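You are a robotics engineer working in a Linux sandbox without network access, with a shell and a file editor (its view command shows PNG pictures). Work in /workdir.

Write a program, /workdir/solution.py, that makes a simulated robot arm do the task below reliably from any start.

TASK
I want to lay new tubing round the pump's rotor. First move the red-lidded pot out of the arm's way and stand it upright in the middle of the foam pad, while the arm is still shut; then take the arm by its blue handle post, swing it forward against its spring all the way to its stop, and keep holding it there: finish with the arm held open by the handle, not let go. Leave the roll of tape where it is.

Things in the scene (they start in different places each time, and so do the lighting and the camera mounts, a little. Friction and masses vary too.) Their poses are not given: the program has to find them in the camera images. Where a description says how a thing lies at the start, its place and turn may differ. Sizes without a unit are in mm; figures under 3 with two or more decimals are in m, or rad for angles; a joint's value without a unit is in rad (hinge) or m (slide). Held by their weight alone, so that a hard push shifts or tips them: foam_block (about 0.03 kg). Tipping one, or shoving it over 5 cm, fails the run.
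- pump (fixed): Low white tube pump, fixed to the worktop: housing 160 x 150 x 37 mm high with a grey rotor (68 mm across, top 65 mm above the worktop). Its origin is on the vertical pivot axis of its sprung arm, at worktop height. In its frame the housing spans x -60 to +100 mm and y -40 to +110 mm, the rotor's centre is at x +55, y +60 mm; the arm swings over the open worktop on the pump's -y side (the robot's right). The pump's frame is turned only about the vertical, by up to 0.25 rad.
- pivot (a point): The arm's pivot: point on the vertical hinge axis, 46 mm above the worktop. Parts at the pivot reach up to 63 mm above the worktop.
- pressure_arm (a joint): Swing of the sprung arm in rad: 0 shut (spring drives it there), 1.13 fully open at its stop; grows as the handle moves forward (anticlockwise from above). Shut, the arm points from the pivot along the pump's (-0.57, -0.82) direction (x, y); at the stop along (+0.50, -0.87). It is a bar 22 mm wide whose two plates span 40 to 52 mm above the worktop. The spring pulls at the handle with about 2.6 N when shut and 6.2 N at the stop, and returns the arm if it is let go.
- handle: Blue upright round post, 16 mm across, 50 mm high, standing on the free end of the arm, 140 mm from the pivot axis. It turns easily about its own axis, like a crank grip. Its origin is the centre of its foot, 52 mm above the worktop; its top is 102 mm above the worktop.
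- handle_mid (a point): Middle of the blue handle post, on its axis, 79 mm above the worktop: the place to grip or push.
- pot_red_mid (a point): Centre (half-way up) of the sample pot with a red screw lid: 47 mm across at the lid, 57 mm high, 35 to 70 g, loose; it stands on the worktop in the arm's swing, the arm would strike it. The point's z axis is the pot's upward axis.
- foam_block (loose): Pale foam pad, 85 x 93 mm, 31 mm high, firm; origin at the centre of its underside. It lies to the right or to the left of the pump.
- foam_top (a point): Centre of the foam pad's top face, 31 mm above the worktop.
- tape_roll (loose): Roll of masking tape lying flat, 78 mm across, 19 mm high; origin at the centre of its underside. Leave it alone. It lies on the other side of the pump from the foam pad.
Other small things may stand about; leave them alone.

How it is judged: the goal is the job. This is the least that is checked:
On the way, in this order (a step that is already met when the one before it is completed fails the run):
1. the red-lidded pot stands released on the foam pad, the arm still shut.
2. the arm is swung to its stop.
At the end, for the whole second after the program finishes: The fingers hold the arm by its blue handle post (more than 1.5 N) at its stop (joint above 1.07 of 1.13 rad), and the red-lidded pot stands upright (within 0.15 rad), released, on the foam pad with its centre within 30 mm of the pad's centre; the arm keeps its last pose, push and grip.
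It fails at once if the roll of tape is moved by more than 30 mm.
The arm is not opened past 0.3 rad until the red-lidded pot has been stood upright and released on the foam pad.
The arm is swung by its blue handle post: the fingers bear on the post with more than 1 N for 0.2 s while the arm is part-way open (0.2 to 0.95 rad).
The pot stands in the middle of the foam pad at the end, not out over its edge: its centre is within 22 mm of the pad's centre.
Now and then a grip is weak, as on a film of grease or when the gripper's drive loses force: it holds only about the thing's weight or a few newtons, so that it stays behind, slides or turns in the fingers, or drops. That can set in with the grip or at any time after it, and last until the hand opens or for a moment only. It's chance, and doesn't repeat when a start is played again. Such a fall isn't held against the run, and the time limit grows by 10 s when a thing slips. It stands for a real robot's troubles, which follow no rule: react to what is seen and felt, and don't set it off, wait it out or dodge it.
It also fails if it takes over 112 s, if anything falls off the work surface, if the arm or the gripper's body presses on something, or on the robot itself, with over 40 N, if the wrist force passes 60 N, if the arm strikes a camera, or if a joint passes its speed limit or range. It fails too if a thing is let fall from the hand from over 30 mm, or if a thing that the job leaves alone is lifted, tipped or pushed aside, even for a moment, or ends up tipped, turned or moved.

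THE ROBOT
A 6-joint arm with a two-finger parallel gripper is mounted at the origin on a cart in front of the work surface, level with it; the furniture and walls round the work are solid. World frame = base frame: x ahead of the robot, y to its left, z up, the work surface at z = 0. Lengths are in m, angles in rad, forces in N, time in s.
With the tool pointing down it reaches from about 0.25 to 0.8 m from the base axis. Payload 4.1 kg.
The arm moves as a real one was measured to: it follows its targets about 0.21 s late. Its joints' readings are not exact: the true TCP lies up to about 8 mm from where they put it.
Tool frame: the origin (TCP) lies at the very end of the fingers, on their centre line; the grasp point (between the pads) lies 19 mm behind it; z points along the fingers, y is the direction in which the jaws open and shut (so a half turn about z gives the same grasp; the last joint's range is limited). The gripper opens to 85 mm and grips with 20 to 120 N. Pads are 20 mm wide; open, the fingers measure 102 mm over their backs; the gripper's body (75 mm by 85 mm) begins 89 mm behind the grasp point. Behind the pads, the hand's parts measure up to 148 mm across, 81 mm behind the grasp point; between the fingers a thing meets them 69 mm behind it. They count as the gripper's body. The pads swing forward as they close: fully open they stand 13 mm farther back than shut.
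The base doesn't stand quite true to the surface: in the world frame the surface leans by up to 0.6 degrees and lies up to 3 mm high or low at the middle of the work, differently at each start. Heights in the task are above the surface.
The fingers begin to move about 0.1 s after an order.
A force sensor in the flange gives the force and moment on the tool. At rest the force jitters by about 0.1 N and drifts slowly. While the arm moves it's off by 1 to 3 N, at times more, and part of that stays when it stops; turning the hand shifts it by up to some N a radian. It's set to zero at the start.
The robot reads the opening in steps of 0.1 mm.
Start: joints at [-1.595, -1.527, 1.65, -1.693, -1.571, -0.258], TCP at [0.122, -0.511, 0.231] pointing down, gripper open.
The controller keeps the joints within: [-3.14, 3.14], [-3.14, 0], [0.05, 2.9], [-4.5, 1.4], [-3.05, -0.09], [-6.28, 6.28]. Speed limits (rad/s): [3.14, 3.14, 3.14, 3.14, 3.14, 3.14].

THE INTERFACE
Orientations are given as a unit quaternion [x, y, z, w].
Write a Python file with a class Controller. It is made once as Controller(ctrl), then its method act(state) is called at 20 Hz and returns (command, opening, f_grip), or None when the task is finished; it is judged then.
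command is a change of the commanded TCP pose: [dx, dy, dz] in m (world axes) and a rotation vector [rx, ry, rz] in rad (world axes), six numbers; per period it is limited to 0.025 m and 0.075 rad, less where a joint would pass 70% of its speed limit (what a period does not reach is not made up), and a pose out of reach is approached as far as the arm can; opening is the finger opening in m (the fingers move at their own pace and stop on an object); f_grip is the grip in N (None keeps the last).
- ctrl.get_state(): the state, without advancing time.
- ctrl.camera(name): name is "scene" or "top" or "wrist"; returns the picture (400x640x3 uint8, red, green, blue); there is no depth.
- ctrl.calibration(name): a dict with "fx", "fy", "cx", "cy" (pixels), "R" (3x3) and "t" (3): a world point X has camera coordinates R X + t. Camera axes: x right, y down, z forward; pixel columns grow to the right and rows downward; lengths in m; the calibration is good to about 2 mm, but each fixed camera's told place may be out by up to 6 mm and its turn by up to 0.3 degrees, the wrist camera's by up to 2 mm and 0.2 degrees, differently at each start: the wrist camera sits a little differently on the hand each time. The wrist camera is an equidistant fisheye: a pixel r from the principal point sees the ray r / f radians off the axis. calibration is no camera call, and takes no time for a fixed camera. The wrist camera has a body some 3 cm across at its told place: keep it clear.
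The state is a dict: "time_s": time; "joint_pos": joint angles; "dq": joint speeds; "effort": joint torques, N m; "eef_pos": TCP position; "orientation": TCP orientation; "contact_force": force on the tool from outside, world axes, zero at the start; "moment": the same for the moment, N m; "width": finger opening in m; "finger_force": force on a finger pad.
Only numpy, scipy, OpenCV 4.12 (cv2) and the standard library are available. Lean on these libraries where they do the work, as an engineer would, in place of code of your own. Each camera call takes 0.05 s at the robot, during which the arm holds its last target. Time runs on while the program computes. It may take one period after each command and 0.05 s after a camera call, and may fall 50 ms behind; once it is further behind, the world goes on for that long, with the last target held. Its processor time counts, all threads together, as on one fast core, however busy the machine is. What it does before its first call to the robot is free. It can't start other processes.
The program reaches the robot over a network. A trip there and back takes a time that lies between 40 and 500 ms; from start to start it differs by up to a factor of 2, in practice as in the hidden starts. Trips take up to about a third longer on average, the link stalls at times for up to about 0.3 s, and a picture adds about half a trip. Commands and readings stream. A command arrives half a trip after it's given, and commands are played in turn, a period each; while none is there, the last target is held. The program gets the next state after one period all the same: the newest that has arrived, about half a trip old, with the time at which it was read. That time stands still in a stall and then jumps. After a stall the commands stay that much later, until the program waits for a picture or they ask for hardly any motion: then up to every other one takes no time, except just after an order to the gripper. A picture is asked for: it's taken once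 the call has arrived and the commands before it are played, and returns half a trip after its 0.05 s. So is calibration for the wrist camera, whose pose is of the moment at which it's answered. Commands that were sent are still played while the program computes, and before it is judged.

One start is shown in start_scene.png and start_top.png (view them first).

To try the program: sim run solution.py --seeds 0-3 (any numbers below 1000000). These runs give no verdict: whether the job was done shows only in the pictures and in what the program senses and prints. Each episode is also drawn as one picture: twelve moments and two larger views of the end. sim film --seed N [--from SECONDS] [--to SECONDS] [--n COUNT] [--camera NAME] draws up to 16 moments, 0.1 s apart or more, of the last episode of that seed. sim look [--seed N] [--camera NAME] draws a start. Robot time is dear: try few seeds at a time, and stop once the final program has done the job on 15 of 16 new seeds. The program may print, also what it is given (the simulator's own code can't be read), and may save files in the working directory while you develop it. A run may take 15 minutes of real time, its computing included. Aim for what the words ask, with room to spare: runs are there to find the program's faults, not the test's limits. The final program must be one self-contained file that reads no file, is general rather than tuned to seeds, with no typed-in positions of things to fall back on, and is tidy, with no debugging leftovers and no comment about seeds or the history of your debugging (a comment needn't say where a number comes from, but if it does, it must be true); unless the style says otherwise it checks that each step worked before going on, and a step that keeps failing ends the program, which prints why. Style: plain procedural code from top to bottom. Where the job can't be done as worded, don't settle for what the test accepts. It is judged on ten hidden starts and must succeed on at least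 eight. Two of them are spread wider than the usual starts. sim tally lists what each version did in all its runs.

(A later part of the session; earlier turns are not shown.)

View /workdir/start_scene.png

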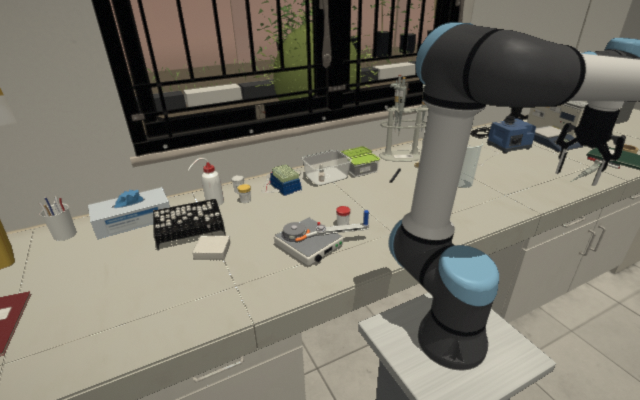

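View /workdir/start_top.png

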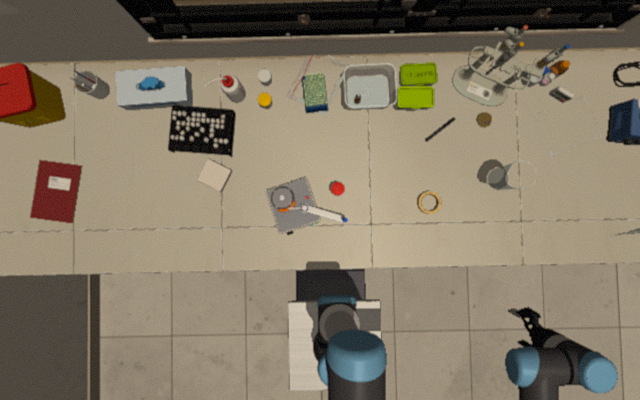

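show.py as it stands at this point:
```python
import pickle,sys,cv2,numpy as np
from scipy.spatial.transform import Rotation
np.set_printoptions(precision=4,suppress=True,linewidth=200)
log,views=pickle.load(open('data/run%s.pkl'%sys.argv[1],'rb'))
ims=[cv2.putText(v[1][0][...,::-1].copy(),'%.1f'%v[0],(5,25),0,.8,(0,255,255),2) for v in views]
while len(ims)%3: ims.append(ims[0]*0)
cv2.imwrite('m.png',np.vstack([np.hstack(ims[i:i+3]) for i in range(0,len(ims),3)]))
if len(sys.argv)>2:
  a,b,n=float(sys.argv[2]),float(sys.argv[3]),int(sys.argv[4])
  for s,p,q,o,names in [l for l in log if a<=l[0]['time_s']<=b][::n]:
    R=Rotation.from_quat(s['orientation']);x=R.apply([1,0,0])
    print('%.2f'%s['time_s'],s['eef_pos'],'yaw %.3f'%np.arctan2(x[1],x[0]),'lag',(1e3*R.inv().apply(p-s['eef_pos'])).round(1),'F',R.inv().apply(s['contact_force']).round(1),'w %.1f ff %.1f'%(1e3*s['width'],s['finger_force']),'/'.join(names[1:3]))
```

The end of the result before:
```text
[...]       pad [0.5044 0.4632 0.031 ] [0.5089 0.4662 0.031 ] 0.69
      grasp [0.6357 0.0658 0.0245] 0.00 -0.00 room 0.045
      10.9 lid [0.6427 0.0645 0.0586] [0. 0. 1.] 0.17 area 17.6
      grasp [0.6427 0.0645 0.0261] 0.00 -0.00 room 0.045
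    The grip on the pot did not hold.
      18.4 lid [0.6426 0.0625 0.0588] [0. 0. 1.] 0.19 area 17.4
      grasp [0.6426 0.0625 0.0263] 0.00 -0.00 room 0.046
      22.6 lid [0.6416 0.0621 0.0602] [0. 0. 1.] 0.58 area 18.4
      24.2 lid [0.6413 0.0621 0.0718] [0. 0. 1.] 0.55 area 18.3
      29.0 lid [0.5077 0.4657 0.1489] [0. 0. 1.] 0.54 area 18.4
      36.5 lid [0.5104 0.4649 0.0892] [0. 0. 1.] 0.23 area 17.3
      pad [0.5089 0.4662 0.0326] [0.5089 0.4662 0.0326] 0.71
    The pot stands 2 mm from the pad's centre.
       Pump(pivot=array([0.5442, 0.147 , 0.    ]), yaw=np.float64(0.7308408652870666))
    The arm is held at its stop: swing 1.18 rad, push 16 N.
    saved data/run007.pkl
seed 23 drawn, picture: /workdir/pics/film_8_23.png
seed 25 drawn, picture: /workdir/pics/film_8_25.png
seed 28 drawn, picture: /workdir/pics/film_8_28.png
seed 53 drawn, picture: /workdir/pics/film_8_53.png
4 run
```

```bash
cd /workdir; python3 show.py 007 12.8 16.5 2; python3 show.py 004 22 42 5 | tail -48;  python3 show.py 004 17 21.5 2;python3 show.py 007
```

View /workdir/m.png

View /workdir/pics/film_8_28.png

```text
12.84 [0.6429 0.0644 0.0487] yaw -0.000 lag [-0.2 -0.  22.6] F [-1.1  2.4 -2. ] w 85.0 ff 0.0 stand_pot_on_pad/pick_up
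12.97 [0.6428 0.0644 0.0369] yaw -0.000 lag [-0.  -0.  10.9] F [-1.   3.  -0.8] w 85.0 ff 0.0 stand_pot_on_pad/pick_up
13.06 [0.6427 0.0644 0.0314] yaw -0.000 lag [ 0.  -0.   5.3] F [-1.2  3.5 -1.2] w 85.0 ff 0.0 stand_pot_on_pad/pick_up
13.14 [0.6427 0.0644 0.0287] yaw -0.000 lag [ 0.  -0.   2.6] F [-0.9  3.2 -1. ] w 85.0 ff 0.0 stand_pot_on_pad/pick_up
13.27 [0.6427 0.0644 0.0269] yaw -0.000 lag [ 0.  -0.   0.8] F [-0.9  2.9 -0.7] w 85.0 ff 0.0 stand_pot_on_pad/pick_up
13.37 [0.6427 0.0644 0.0264] yaw -0.000 lag [ 0.  -0.   0.3] F [-1.4  3.2 -0.5] w 85.0 ff 0.0 stand_pot_on_pad/pick_up
13.47 [0.6427 0.0645 0.0262] yaw -0.000 lag [0.  0.  0.1] F [-1.5  3.3 -0.5] w 85.0 ff 0.0 stand_pot_on_pad/pick_up
13.57 [0.6427 0.0645 0.0261] yaw 0.000 lag [0. 0. 0.] F [-1.6  3.2 -0.8] w 85.0 ff 0.0 stand_pot_on_pad/pick_up
13.62 [0.6427 0.0644 0.0261] yaw -0.000 lag [ 0. -0.  0.] F [-1.6  2.9 -0.7] w 85.0 ff 0.0 stand_pot_on_pad/pick_up
13.77 [0.6427 0.0645 0.0261] yaw -0.000 lag [ 0.  0. -0.] F [-1.6  2.9 -0.3] w 85.0 ff 0.0 stand_pot_on_pad/pick_up
13.82 [0.6427 0.0645 0.0261] yaw 0.000 lag [ 0.  0. -0.] F [-1.6  3.  -0.2] w 79.1 ff 0.0 stand_pot_on_pad/pick_up
13.97 [0.6427 0.0644 0.0261] yaw -0.000 lag [-0. -0.  0.] F [-1.5  3.2 -0.1] w 57.9 ff 0.0 stand_pot_on_pad/pick_up
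14.04 [0.6427 0.0644 0.0261] yaw -0.000 lag [-0. -0.  0.] F [ -3.4   0.3 -12.2] w 46.7 ff 11.9 stand_pot_on_pad/pick_up
14.16 [0.643  0.0645 0.0264] yaw 0.000 lag [-0.3  0.   0.4] F [-1.2  3.1 -3.2] w 45.8 ff 31.2 stand_pot_on_pad/pick_up
14.27 [0.6429 0.0644 0.0263] yaw -0.000 lag [-0.1 -0.   0.2] F [-1.2  3.4 -2.2] w 45.8 ff 31.3 stand_pot_on_pad/pick_up
14.35 [0.6428 0.0644 0.0262] yaw -0.000 lag [-0.  -0.   0.1] F [-1.8  3.  -0.1] w 47.2 ff 4.5 stand_pot_on_pad/pick_up
14.44 [0.6427 0.0644 0.0261] yaw -0.000 lag [ 0. -0. -0.] F [-1.3  3.1 -0.2] w 47.4 ff 0.8 stand_pot_on_pad/pick_up
14.56 [0.6427 0.0645 0.0261] yaw 0.000 lag [ 0.  0. -0.] F [-1.4  2.9 -0.2] w 47.4 ff 0.8 stand_pot_on_pad/pick_up
14.63 [0.6427 0.0645 0.0261] yaw 0.000 lag [0. 0. 0.] F [-1.4  3.   0.1] w 47.4 ff 0.8 stand_pot_on_pad/pick_up
14.76 [0.6427 0.0645 0.0261] yaw 0.000 lag [-0.  0.  0.] F [-1.8  2.8  0. ] w 47.4 ff 0.8 stand_pot_on_pad/pick_up
14.87 [0.6427 0.0645 0.0261] yaw 0.000 lag [-0.  0.  0.] F [-1.8  2.9 -0.1] w 47.4 ff 0.8 stand_pot_on_pad/pick_up
14.94 [0.6427 0.0644 0.0261] yaw 0.000 lag [ 0. -0.  0.] F [-1.6  3.1 -0.2] w 47.4 ff 0.8 stand_pot_on_pad/pick_up
15.07 [0.6427 0.0645 0.0261] yaw 0.000 lag [0. 0. 0.] F [-1.7  3.1 -0.2] w 47.4 ff 0.8 stand_pot_on_pad/pick_up
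15.15 [0.6427 0.0645 0.0261] yaw -0.000 lag [-0.  0.  0.] F [-1.8  3.  -0.6] w 47.4 ff 0.8 stand_pot_on_pad/pick_up
15.26 [0.6427 0.0644 0.0261] yaw -0.000 lag [ 0. -0. -0.] F [-1.8  3.2 -0.2] w 55.8 ff 0.0 stand_pot_on_pad/pick_up
15.35 [0.6427 0.0644 0.0261] yaw -0.000 lag [-0. -0.  0.] F [-1.7  3.1 -0.3] w 69.6 ff 0.0 stand_pot_on_pad/pick_up
15.44 [0.6427 0.0644 0.0261] yaw -0.000 lag [ 0. -0. -1.] F [-1.6  3.1 -0.3] w 83.4 ff 0.0 stand_pot_on_pad/pick_up
15.57 [0.6427 0.0645 0.0261] yaw 0.000 lag [ 0.   0.  -8.3] F [-1.4  2.9 -0.2] w 85.0 ff 0.0 stand_pot_on_pad/pick_up
15.66 [0.6427 0.0644 0.0261] yaw -0.000 lag [  0.   -0.  -21.2] F [-1.6  3.  -0.1] w 85.0 ff 0.0 stand_pot_on_pad/pick_up
15.77 [0.6427 0.0645 0.0261] yaw 0.000 lag [ -0.    0.  -38.1] F [-1.7  3.2 -0.2] w 85.0 ff 0.0 stand_pot_on_pad/pick_up
15.86 [0.6427 0.0645 0.0261] yaw 0.000 lag [  0.    0.  -57.1] F [-1.3  3.  -0.2] w 85.0 ff 0.0 stand_pot_on_pad/pick_up
15.95 [0.6427 0.0644 0.0264] yaw -0.000 lag [  0.   -0.  -76.2] F [-1.7  3.  -0.1] w 85.0 ff 0.0 stand_pot_on_pad/pick_up
16.06 [0.6426 0.0645 0.0292] yaw -0.000 lag [  0.1  -0.  -91.6] F [-1.3  2.4  0.9] w 85.0 ff 0.0 stand_pot_on_pad/pick_up
16.15 [0.6426 0.0645 0.0352] yaw -0.000 lag [   0.1   -0.  -100.6] F [-0.7  3.7  0.8] w 85.0 ff 0.0 stand_pot_on_pad/pick_up
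16.27 [0.6427 0.0644 0.0485] yaw -0.000 lag [ -0.1  -0.  -97.6] F [-2.   3.  -0.1] w 85.0 ff 0.0 stand_pot_on_pad/pick_up
16.37 [0.6429 0.0644 0.064 ] yaw 0.000 lag [ -0.2  -0.  -86. ] F [-2.1  3.   0.4] w 85.0 ff 0.0 stand_pot_on_pad/pick_up
16.47 [0.6431 0.0644 0.0816] yaw 0.000 lag [-10.8   1.4 -68.3] F [-1.1  3.5  0.3] w 85.0 ff 0.0 stand_pot_on_pad/measure_pot
28.07 [0.5488 0.0144 0.1368] yaw -2.613 lag [21.  -1.6 36.1] F [ 2.1 -1.2 -0.6] w 85.0 ff 0.0 open_arm/move
28.32 [0.5336 0.0036 0.1282] yaw -2.616 lag [ 2.6 -0.  53.1] F [ 1.4  0.1 -1.1] w 85.0 ff 0.0 open_arm/move
28.56 [0.5319 0.0025 0.1086] yaw -2.617 lag [ 0.5  0.2 39.2] F [ 1.8  0.1 -0.9] w 85.0 ff 0.0 open_arm/settle
28.82 [0.5316 0.0024 0.0817] yaw -2.617 lag [ 0.1  0.  12.3] F [-0.3  0.7 -0.9] w 85.0 ff 0.0 open_arm/settle
29.07 [0.5314 0.0024 0.071 ] yaw -2.617 lag [-0.  -0.   1.7] F [1.1 0.3 0. ] w 85.0 ff 0.0 open_arm/settle
29.32 [0.5315 0.0023 0.0695] yaw -2.617 lag [0.  0.  0.2] F [ 0.8 -0.1 -0.8] w 85.0 ff 0.0 open_arm/mean_force
29.56 [0.5315 0.0024 0.0694] yaw -2.617 lag [0. 0. 0.] F [ 1.1  0.  -0.6] w 85.0 ff 0.0 open_arm/close_fingers
29.79 [0.5315 0.0024 0.0693] yaw -2.617 lag [ 0.  0. -0.] F [ 1.   0.1 -1. ] w 85.0 ff 0.0 open_arm/close_fingers
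30.07 [0.5315 0.0024 0.0693] yaw -2.617 lag [ 0. -0. -0.] F [ 0.9  0.2 -0.5] w 65.3 ff 0.0 open_arm/close_fingers
30.32 [0.5315 0.0024 0.0694] yaw -2.617 lag [ 0. -0.  0.] F [ 0.6  0.3 -0.3] w 27.9 ff 0.0 open_arm/close_fingers
30.54 [0.5314 0.0024 0.0695] yaw -2.617 lag [ 0.  -0.1  0.2] F [ 2.6  2.4 -4. ] w 14.4 ff 32.3 open_arm/close_fingers
30.82 [0.5314 0.0024 0.0695] yaw -2.617 lag [ 0.  -1.9  0.2] F [ 2.5  2.3 -4.4] w 14.4 ff 32.2 open_arm/swing_to_stop
31.07 [0.5315 0.0025 0.0695] yaw -2.617 lag [-0.2 -8.9  0.2] F [ 2.1  2.6 -3.9] w 14.4 ff 32.2 open_arm/swing_to_stop
31.32 [0.5321 0.0014 0.0695] yaw -2.608 lag [ -0.9 -16.4   0.2] F [ 2.1  2.8 -4.3] w 14.4 ff 32.2 open_arm/swing_to_stop
31.57 [ 0.5352 -0.0035  0.0695] yaw -2.565 lag [ -1.2 -19.3   0.2] F [ 2.7  3.9 -5. ] w 14.4 ff 32.2 open_arm/swing_to_stop
31.82 [ 0.54   -0.0103  0.0696] yaw -2.506 lag [ -1.1 -19.7   0.2] F [ 1.   3.1 -3.7] w 14.4 ff 32.2 open_arm/swing_to_stop
32.08 [ 0.5454 -0.017   0.0696] yaw -2.444 lag [ -1.  -19.8   0.2] F [-0.1  4.3 -4.7] w 14.4 ff 32.2 open_arm/swing_to_stop
32.32 [ 0.5511 -0.0233  0.0697] yaw -2.384 lag [ -1.  -20.1   0.3] F [-0.3  4.8 -5.3] w 14.4 ff 32.2 open_arm/swing_to_stop
32.56 [ 0.5571 -0.0292  0.0697] yaw -2.323 lag [ -1.  -20.3   0.3] F [-1.6  4.6 -4.8] w 14.4 ff 32.3 open_arm/swing_to_stop
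32.81 [ 0.5638 -0.0349  0.0698] yaw -2.261 lag [ -0.9 -20.3   0.3] F [-2.2  4.8 -5.7] w 14.4 ff 32.3 open_arm/swing_to_stop
33.06 [ 0.5707 -0.0402  0.0698] yaw -2.198 lag [ -0.8 -20.3   0.3] F [-3.2  4.3 -6.4] w 14.4 ff 32.4 open_arm/swing_to_stop
33.33 [ 0.5784 -0.0454  0.0699] yaw -2.132 lag [ -0.7 -19.7   0.3] F [-2.5  5.2 -6.8] w 14.4 ff 32.5 open_arm/swing_to_stop
33.55 [ 0.5852 -0.0493  0.07  ] yaw -2.075 lag [ -0.7 -20.6   0.3] F [-3.5  4.9 -7.3] w 14.4 ff 32.5 open_arm/swing_to_stop
33.83 [ 0.5937 -0.0537  0.0701] yaw -2.006 lag [ -0.7 -19.7   0.2] F [-5.   5.6 -7. ] w 14.4 ff 32.5 open_arm/swing_to_stop
34.06 [ 0.6012 -0.0568  0.0702] yaw -1.948 lag [ -0.7 -20.3   0.2] F [-4.  5. -7.] w 14.4 ff 32.5 open_arm/swing_to_stop
34.32 [ 0.6096 -0.0599  0.0703] yaw -1.884 lag [ -0.7 -20.    0.1] F [-5.2  6.1 -7.8] w 14.4 ff 32.5 open_arm/swing_to_stop
34.57 [ 0.618  -0.0622  0.0704] yaw -1.821 lag [ -0.7 -19.7   0.1] F [-5.5  5.3 -7.2] w 14.4 ff 32.5 open_arm/swing_to_stop
34.83 [ 0.6268 -0.0641  0.0705] yaw -1.756 lag [ -0.4 -17.5   0.1] F [-5.1  6.  -6.7] w 14.4 ff 32.5 open_arm/swing_to_stop
35.08 [ 0.6352 -0.0654  0.0706] yaw -1.696 lag [ -0.1 -14.2   0.1] F [-5.6  6.4 -8.1] w 14.4 ff 32.5 open_arm/swing_to_stop
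35.33 [ 0.6422 -0.0661  0.0707] yaw -1.644 lag [  0.1 -11.1   0.1] F [-5.4  6.2 -7.6] w 14.4 ff 32.5 open_arm/swing_to_stop
35.57 [ 0.6476 -0.0664  0.0708] yaw -1.605 lag [ 0.3 -5.7  0.1] F [-4.4  6.7 -7.1] w 14.4 ff 32.5 open_arm/swing_to_stop
35.82 [ 0.6518 -0.0665  0.0709] yaw -1.575 lag [ 0.4 -2.9  0. ] F [-4.5  6.6 -6.4] w 14.4 ff 32.5 open_arm/swing_to_stop
36.07 [ 0.653  -0.0665  0.0709] yaw -1.566 lag [ 0.3 -3.5  0. ] F [-4.3  6.6 -5.6] w 14.4 ff 32.4 open_arm/swing_to_stop
36.30 [ 0.6539 -0.0665  0.071 ] yaw -1.559 lag [ 0.3 -4.3  0. ] F [-3.2  6.3 -5.5] w 14.4 ff 32.3 open_arm/swing_to_stop
36.56 [ 0.6556 -0.0665  0.071 ] yaw -1.547 lag [ 0.3 -4.   0.1] F [-3.4  7.2 -4.8] w 14.4 ff 32.3 open_arm/swing_to_stop
36.82 [ 0.6574 -0.0664  0.071 ] yaw -1.534 lag [ 0.3 -3.9  0.1] F [-3.7  6.8 -4.7] w 14.4 ff 32.3 open_arm/swing_to_stop
37.08 [ 0.6589 -0.0664  0.0711] yaw -1.523 lag [ 0.3 -4.2  0.1] F [-3.6  6.7 -4.4] w 14.4 ff 32.3 open_arm/swing_to_stop
37.33 [ 0.6606 -0.0663  0.071 ] yaw -1.511 lag [ 0.3 -3.9  0.1] F [-3.4  6.1 -4.9] w 14.4 ff 32.3 open_arm/swing_to_stop
37.58 [ 0.6623 -0.0662  0.0711] yaw -1.499 lag [ 0.3 -3.8  0.1] F [-3.2  6.6 -4.4] w 14.4 ff 32.3 open_arm/swing_to_stop
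37.83 [ 0.6638 -0.0661  0.0711] yaw -1.488 lag [ 0.3 -4.1  0.1] F [-3.7  6.6 -5.9] w 14.4 ff 32.3 open_arm/swing_to_stop
38.06 [ 0.6653 -0.066   0.0711] yaw -1.477 lag [ 0.3 -4.3  0.1] F [-3.5  7.  -5.1] w 14.4 ff 32.3 open_arm/swing_to_stop
38.29 [ 0.6669 -0.0658  0.0711] yaw -1.465 lag [ 0.3 -4.1  0.1] F [-3.4  6.6 -5.3] w 14.4 ff 32.3 open_arm/swing_to_stop
38.58 [ 0.6687 -0.0656  0.0711] yaw -1.451 lag [ 0.3 -4.1  0. ] F [-3.9 10.9 -7. ] w 14.4 ff 32.6 open_arm/swing_to_stop
38.83 [ 0.6696 -0.0656  0.0711] yaw -1.440 lag [ 0.3 -1.1 -0. ] F [ -4.1  18.8 -11.1] w 14.4 ff 33.0 open_arm/swing_to_stop
39.08 [ 0.6704 -0.0655  0.071 ] yaw -1.430 lag [ 0.2 -0.4 -0.1] F [ -5.3  25.6 -14.6] w 14.4 ff 33.5 open_arm/swing_to_stop
39.32 [ 0.6697 -0.0656  0.0711] yaw -1.438 lag [ 0.2 -1.1 -0. ] F [ -4.   19.1 -10.5] w 14.4 ff 33.1 open_arm/swing_to_stop
39.57 [ 0.6696 -0.0656  0.0711] yaw -1.440 lag [ 0.2 -1.2  0. ] F [ -3.8  18.2 -10.2] w 14.4 ff 33.0 open_arm/swing_to_stop
39.83 [ 0.6695 -0.0656  0.0711] yaw -1.440 lag [ 0.2 -1.2 -0. ] F [ -4.   17.9 -10.3] w 14.4 ff 33.0 open_arm/swing_to_stop
17.00 [ 0.6689 -0.21    0.0796] yaw -0.262 lag [ 0.5  0.2 10.8] F [ 0.2 -1.2 -0.9] w 45.7 ff 31.0 stand_pot_on_pad/carry_and_set_down
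17.10 [ 0.6691 -0.2101  0.0753] yaw -0.262 lag [0.4 0.1 6.4] F [-0.2 -1.8  0.1] w 45.7 ff 31.0 stand_pot_on_pad/carry_and_set_down
17.19 [ 0.6692 -0.2101  0.072 ] yaw -0.262 lag [0.3 0.1 3.2] F [ 0.  -1.2 -0.1] w 45.7 ff 31.0 stand_pot_on_pad/carry_and_set_down
17.29 [ 0.6693 -0.2102  0.0701] yaw -0.262 lag [0.2 0.  1.3] F [ 0.1 -1.3  0.2] w 45.7 ff 31.0 stand_pot_on_pad/carry_and_set_down
17.40 [ 0.6693 -0.2102  0.0692] yaw -0.262 lag [0.1 0.  0.4] F [-0.  -0.8  0.1] w 45.7 ff 31.0 stand_pot_on_pad/carry_and_set_down
17.48 [ 0.6694 -0.2102  0.069 ] yaw -0.262 lag [ 0.  -0.   0.2] F [-0.2 -0.6  0. ] w 45.7 ff 31.0 stand_pot_on_pad/carry_and_set_down
17.59 [ 0.6694 -0.2102  0.0688] yaw -0.262 lag [0. 0. 0.] F [-0.2 -1.2  0.1] w 45.7 ff 31.0 stand_pot_on_pad/carry_and_set_down
17.70 [ 0.6694 -0.2102  0.0688] yaw -0.262 lag [0.  0.  0.4] F [ 0.  -0.4 -0.1] w 45.7 ff 31.0 stand_pot_on_pad/carry_and_set_down
17.80 [ 0.6694 -0.2102  0.0688] yaw -0.262 lag [0.  0.  1.2] F [-0.3 -0.3 -0.2] w 45.7 ff 31.0 stand_pot_on_pad/carry_and_set_down
17.90 [ 0.6694 -0.2103  0.0688] yaw -0.262 lag [ 0. -0.  2.] F [-0.  -0.6  0. ] w 45.7 ff 31.0 stand_pot_on_pad/carry_and_set_down
18.00 [ 0.6694 -0.2102  0.0688] yaw -0.262 lag [0.  0.  2.8] F [ 0.1 -0.8 -0.1] w 45.7 ff 31.0 stand_pot_on_pad/carry_and_set_down
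18.09 [ 0.6694 -0.2102  0.0687] yaw -0.262 lag [0.  0.  3.1] F [ 0.1 -0.8 -0.3] w 45.7 ff 31.0 stand_pot_on_pad/carry_and_set_down
18.20 [ 0.6694 -0.2103  0.0684] yaw -0.262 lag [ 0.  -0.   3.2] F [-0.1 -0.8 -0.3] w 45.7 ff 31.0 stand_pot_on_pad/carry_and_set_down
18.30 [ 0.6694 -0.2102  0.0678] yaw -0.262 lag [0. 0. 3.] F [ 0.  -0.7 -0.3] w 45.7 ff 31.0 stand_pot_on_pad/carry_and_set_down
18.39 [ 0.6694 -0.2102  0.0672] yaw -0.262 lag [0.  0.  3.2] F [-0.1 -1.2 -0.1] w 45.7 ff 31.0 stand_pot_on_pad/carry_and_set_down
18.50 [ 0.6694 -0.2102  0.0664] yaw -0.262 lag [0.  0.  3.2] F [-0.  -1.3  0. ] w 45.7 ff 31.0 stand_pot_on_pad/carry_and_set_down
18.60 [ 0.6694 -0.2102  0.0659] yaw -0.262 lag [0.  0.  3.1] F [ 0.1 -1.6  0.2] w 45.7 ff 31.0 stand_pot_on_pad/carry_and_set_down
18.67 [ 0.6694 -0.2102  0.0656] yaw -0.262 lag [0.  0.  3.2] F [ 0.1 -0.8 -0. ] w 45.7 ff 31.0 stand_pot_on_pad/carry_and_set_down
18.79 [ 0.6694 -0.2102  0.065 ] yaw -0.262 lag [0.  0.  3.4] F [ 0.  -0.8 -0.1] w 45.7 ff 31.0 stand_pot_on_pad/carry_and_set_down
18.90 [ 0.6694 -0.2102  0.0643] yaw -0.262 lag [0.  0.  3.1] F [ 0.1 -0.7  0.5] w 45.7 ff 31.0 stand_pot_on_pad/carry_and_set_down
19.00 [ 0.6694 -0.2102  0.0636] yaw -0.262 lag [0.  0.  3.2] F [-0.2 -0.8  0. ] w 45.7 ff 31.0 stand_pot_on_pad/carry_and_set_down
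19.09 [ 0.6694 -0.2102  0.063 ] yaw -0.262 lag [0.  0.  3.4] F [-0.5 -1.1  0.2] w 45.7 ff 31.0 stand_pot_on_pad/carry_and_set_down
19.20 [ 0.6694 -0.2102  0.0625] yaw -0.262 lag [0.  0.  3.3] F [-0.1 -1.2 -0.2] w 45.7 ff 31.0 stand_pot_on_pad/carry_and_set_down
19.30 [ 0.6694 -0.2102  0.062 ] yaw -0.262 lag [0.  0.  3.2] F [-0.5 -1.3 -0.3] w 45.7 ff 31.0 stand_pot_on_pad/carry_and_set_down
19.38 [ 0.6694 -0.2102  0.0615] yaw -0.262 lag [0.  0.  3.1] F [-0.2 -1.1  0.1] w 45.7 ff 31.0 stand_pot_on_pad/carry_and_set_down
19.49 [ 0.6694 -0.2102  0.0608] yaw -0.262 lag [0.  0.  3.2] F [ 0.3 -0.4 -0.1] w 45.7 ff 31.0 stand_pot_on_pad/carry_and_set_down
19.58 [ 0.6694 -0.2102  0.0602] yaw -0.262 lag [0.  0.  3.4] F [-0.1 -0.3  0.3] w 45.7 ff 31.0 stand_pot_on_pad/carry_and_set_down
19.70 [ 0.6696 -0.2103  0.0599] yaw -0.262 lag [-0.1  0.  -0.5] F [-1.7 -1.3 -6.1] w 45.8 ff 31.5 stand_pot_on_pad/carry_and_set_down
19.80 [ 0.6697 -0.2103  0.0598] yaw -0.262 lag [-0.3  0.  -0.6] F [ -3.4  -1.9 -10.5] w 45.8 ff 31.8 stand_pot_on_pad/carry_and_set_down
19.90 [ 0.6698 -0.2104  0.0597] yaw -0.262 lag [-0.4 -0.  -0.7] F [ -4.3  -2.  -15.1] w 45.8 ff 32.3 stand_pot_on_pad/carry_and_set_down
20.00 [ 0.6701 -0.2104  0.0596] yaw -0.262 lag [-0.7 -0.  -0.8] F [ -6.1  -2.5 -21. ] w 45.8 ff 32.8 stand_pot_on_pad/carry_and_set_down
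20.10 [ 0.6699 -0.2104  0.0598] yaw -0.262 lag [-0.5 -0.  -0.6] F [-2.3 -2.  -8.6] w 45.8 ff 31.8 stand_pot_on_pad/carry_and_set_down
20.19 [ 0.6695 -0.2103  0.0596] yaw -0.262 lag [-0.   0.  -0.8] F [ 0.2 -1.  -0.3] w 57.9 ff 0.0 stand_pot_on_pad/carry_and_set_down
20.28 [ 0.6695 -0.2103  0.06  ] yaw -0.262 lag [-0.  -0.  -0.4] F [ 0.2 -1.1 -0.3] w 71.7 ff 0.0 stand_pot_on_pad/carry_and_set_down
20.40 [ 0.6695 -0.2103  0.0604] yaw -0.262 lag [-0.   0.  -5.1] F [-0.2 -1.1 -0.3] w 84.9 ff 0.0 stand_pot_on_pad/carry_and_set_down
20.50 [ 0.6694 -0.2103  0.0604] yaw -0.262 lag [ -0.   -0.  -17.8] F [-0.1 -0.8 -0. ] w 85.0 ff 0.0 stand_pot_on_pad/carry_and_set_down
20.59 [ 0.6694 -0.2102  0.0604] yaw -0.262 lag [  0.    0.  -35.3] F [ 0.1 -0.7  0. ] w 85.0 ff 0.0 stand_pot_on_pad/carry_and_set_down
20.69 [ 0.6694 -0.2103  0.0605] yaw -0.262 lag [ -0.   -0.  -54.3] F [ 0.  -1.1 -0.4] w 85.0 ff 0.0 stand_pot_on_pad/carry_and_set_down
20.80 [ 0.6693 -0.2102  0.0609] yaw -0.262 lag [  0.1  -0.  -71.4] F [-0.1 -0.7  0.4] w 85.0 ff 0.0 stand_pot_on_pad/carry_and_set_down
20.88 [ 0.6693 -0.2102  0.0636] yaw -0.262 lag [  0.1   0.  -81.4] F [-0.  -0.8  0.4] w 85.0 ff 0.0 stand_pot_on_pad/carry_and_set_down
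21.00 [ 0.6693 -0.2102  0.0735] yaw -0.262 lag [  0.    0.  -76.5] F [ 0.  -0.8  0.2] w 85.0 ff 0.0 stand_pot_on_pad/carry_and_set_down
21.10 [ 0.6695 -0.2103  0.0874] yaw -0.262 lag [-10.7   1.4 -62.6] F [-0.1 -1.4  0.2] w 85.0 ff 0.0 stand_pot_on_pad/measure_pot
21.19 [ 0.6697 -0.2104  0.1026] yaw -0.262 lag [-35.1   4.6 -47.4] F [-1.1 -0.4  0. ] w 85.0 ff 0.0 stand_pot_on_pad/measure_pot
21.29 [ 0.6698 -0.2105  0.1195] yaw -0.262 lag [-62.2   8.2 -30.5] F [-0.4 -1.5  0.6] w 85.0 ff 0.0 stand_pot_on_pad/measure_pot
21.39 [ 0.6699 -0.2105  0.1338] yaw -0.262 lag [-80.9  10.7 -16.3] F [-0.1 -0.7  0.5] w 85.0 ff 0.0 stand_pot_on_pad/measure_pot
21.47 [ 0.6695 -0.2104  0.1412] yaw -0.262 lag [-83.4  11.1  -8.9] F [-0.5 -0.6 -0.9] w 85.0 ff 0.0 stand_pot_on_pad/measure_pot
```

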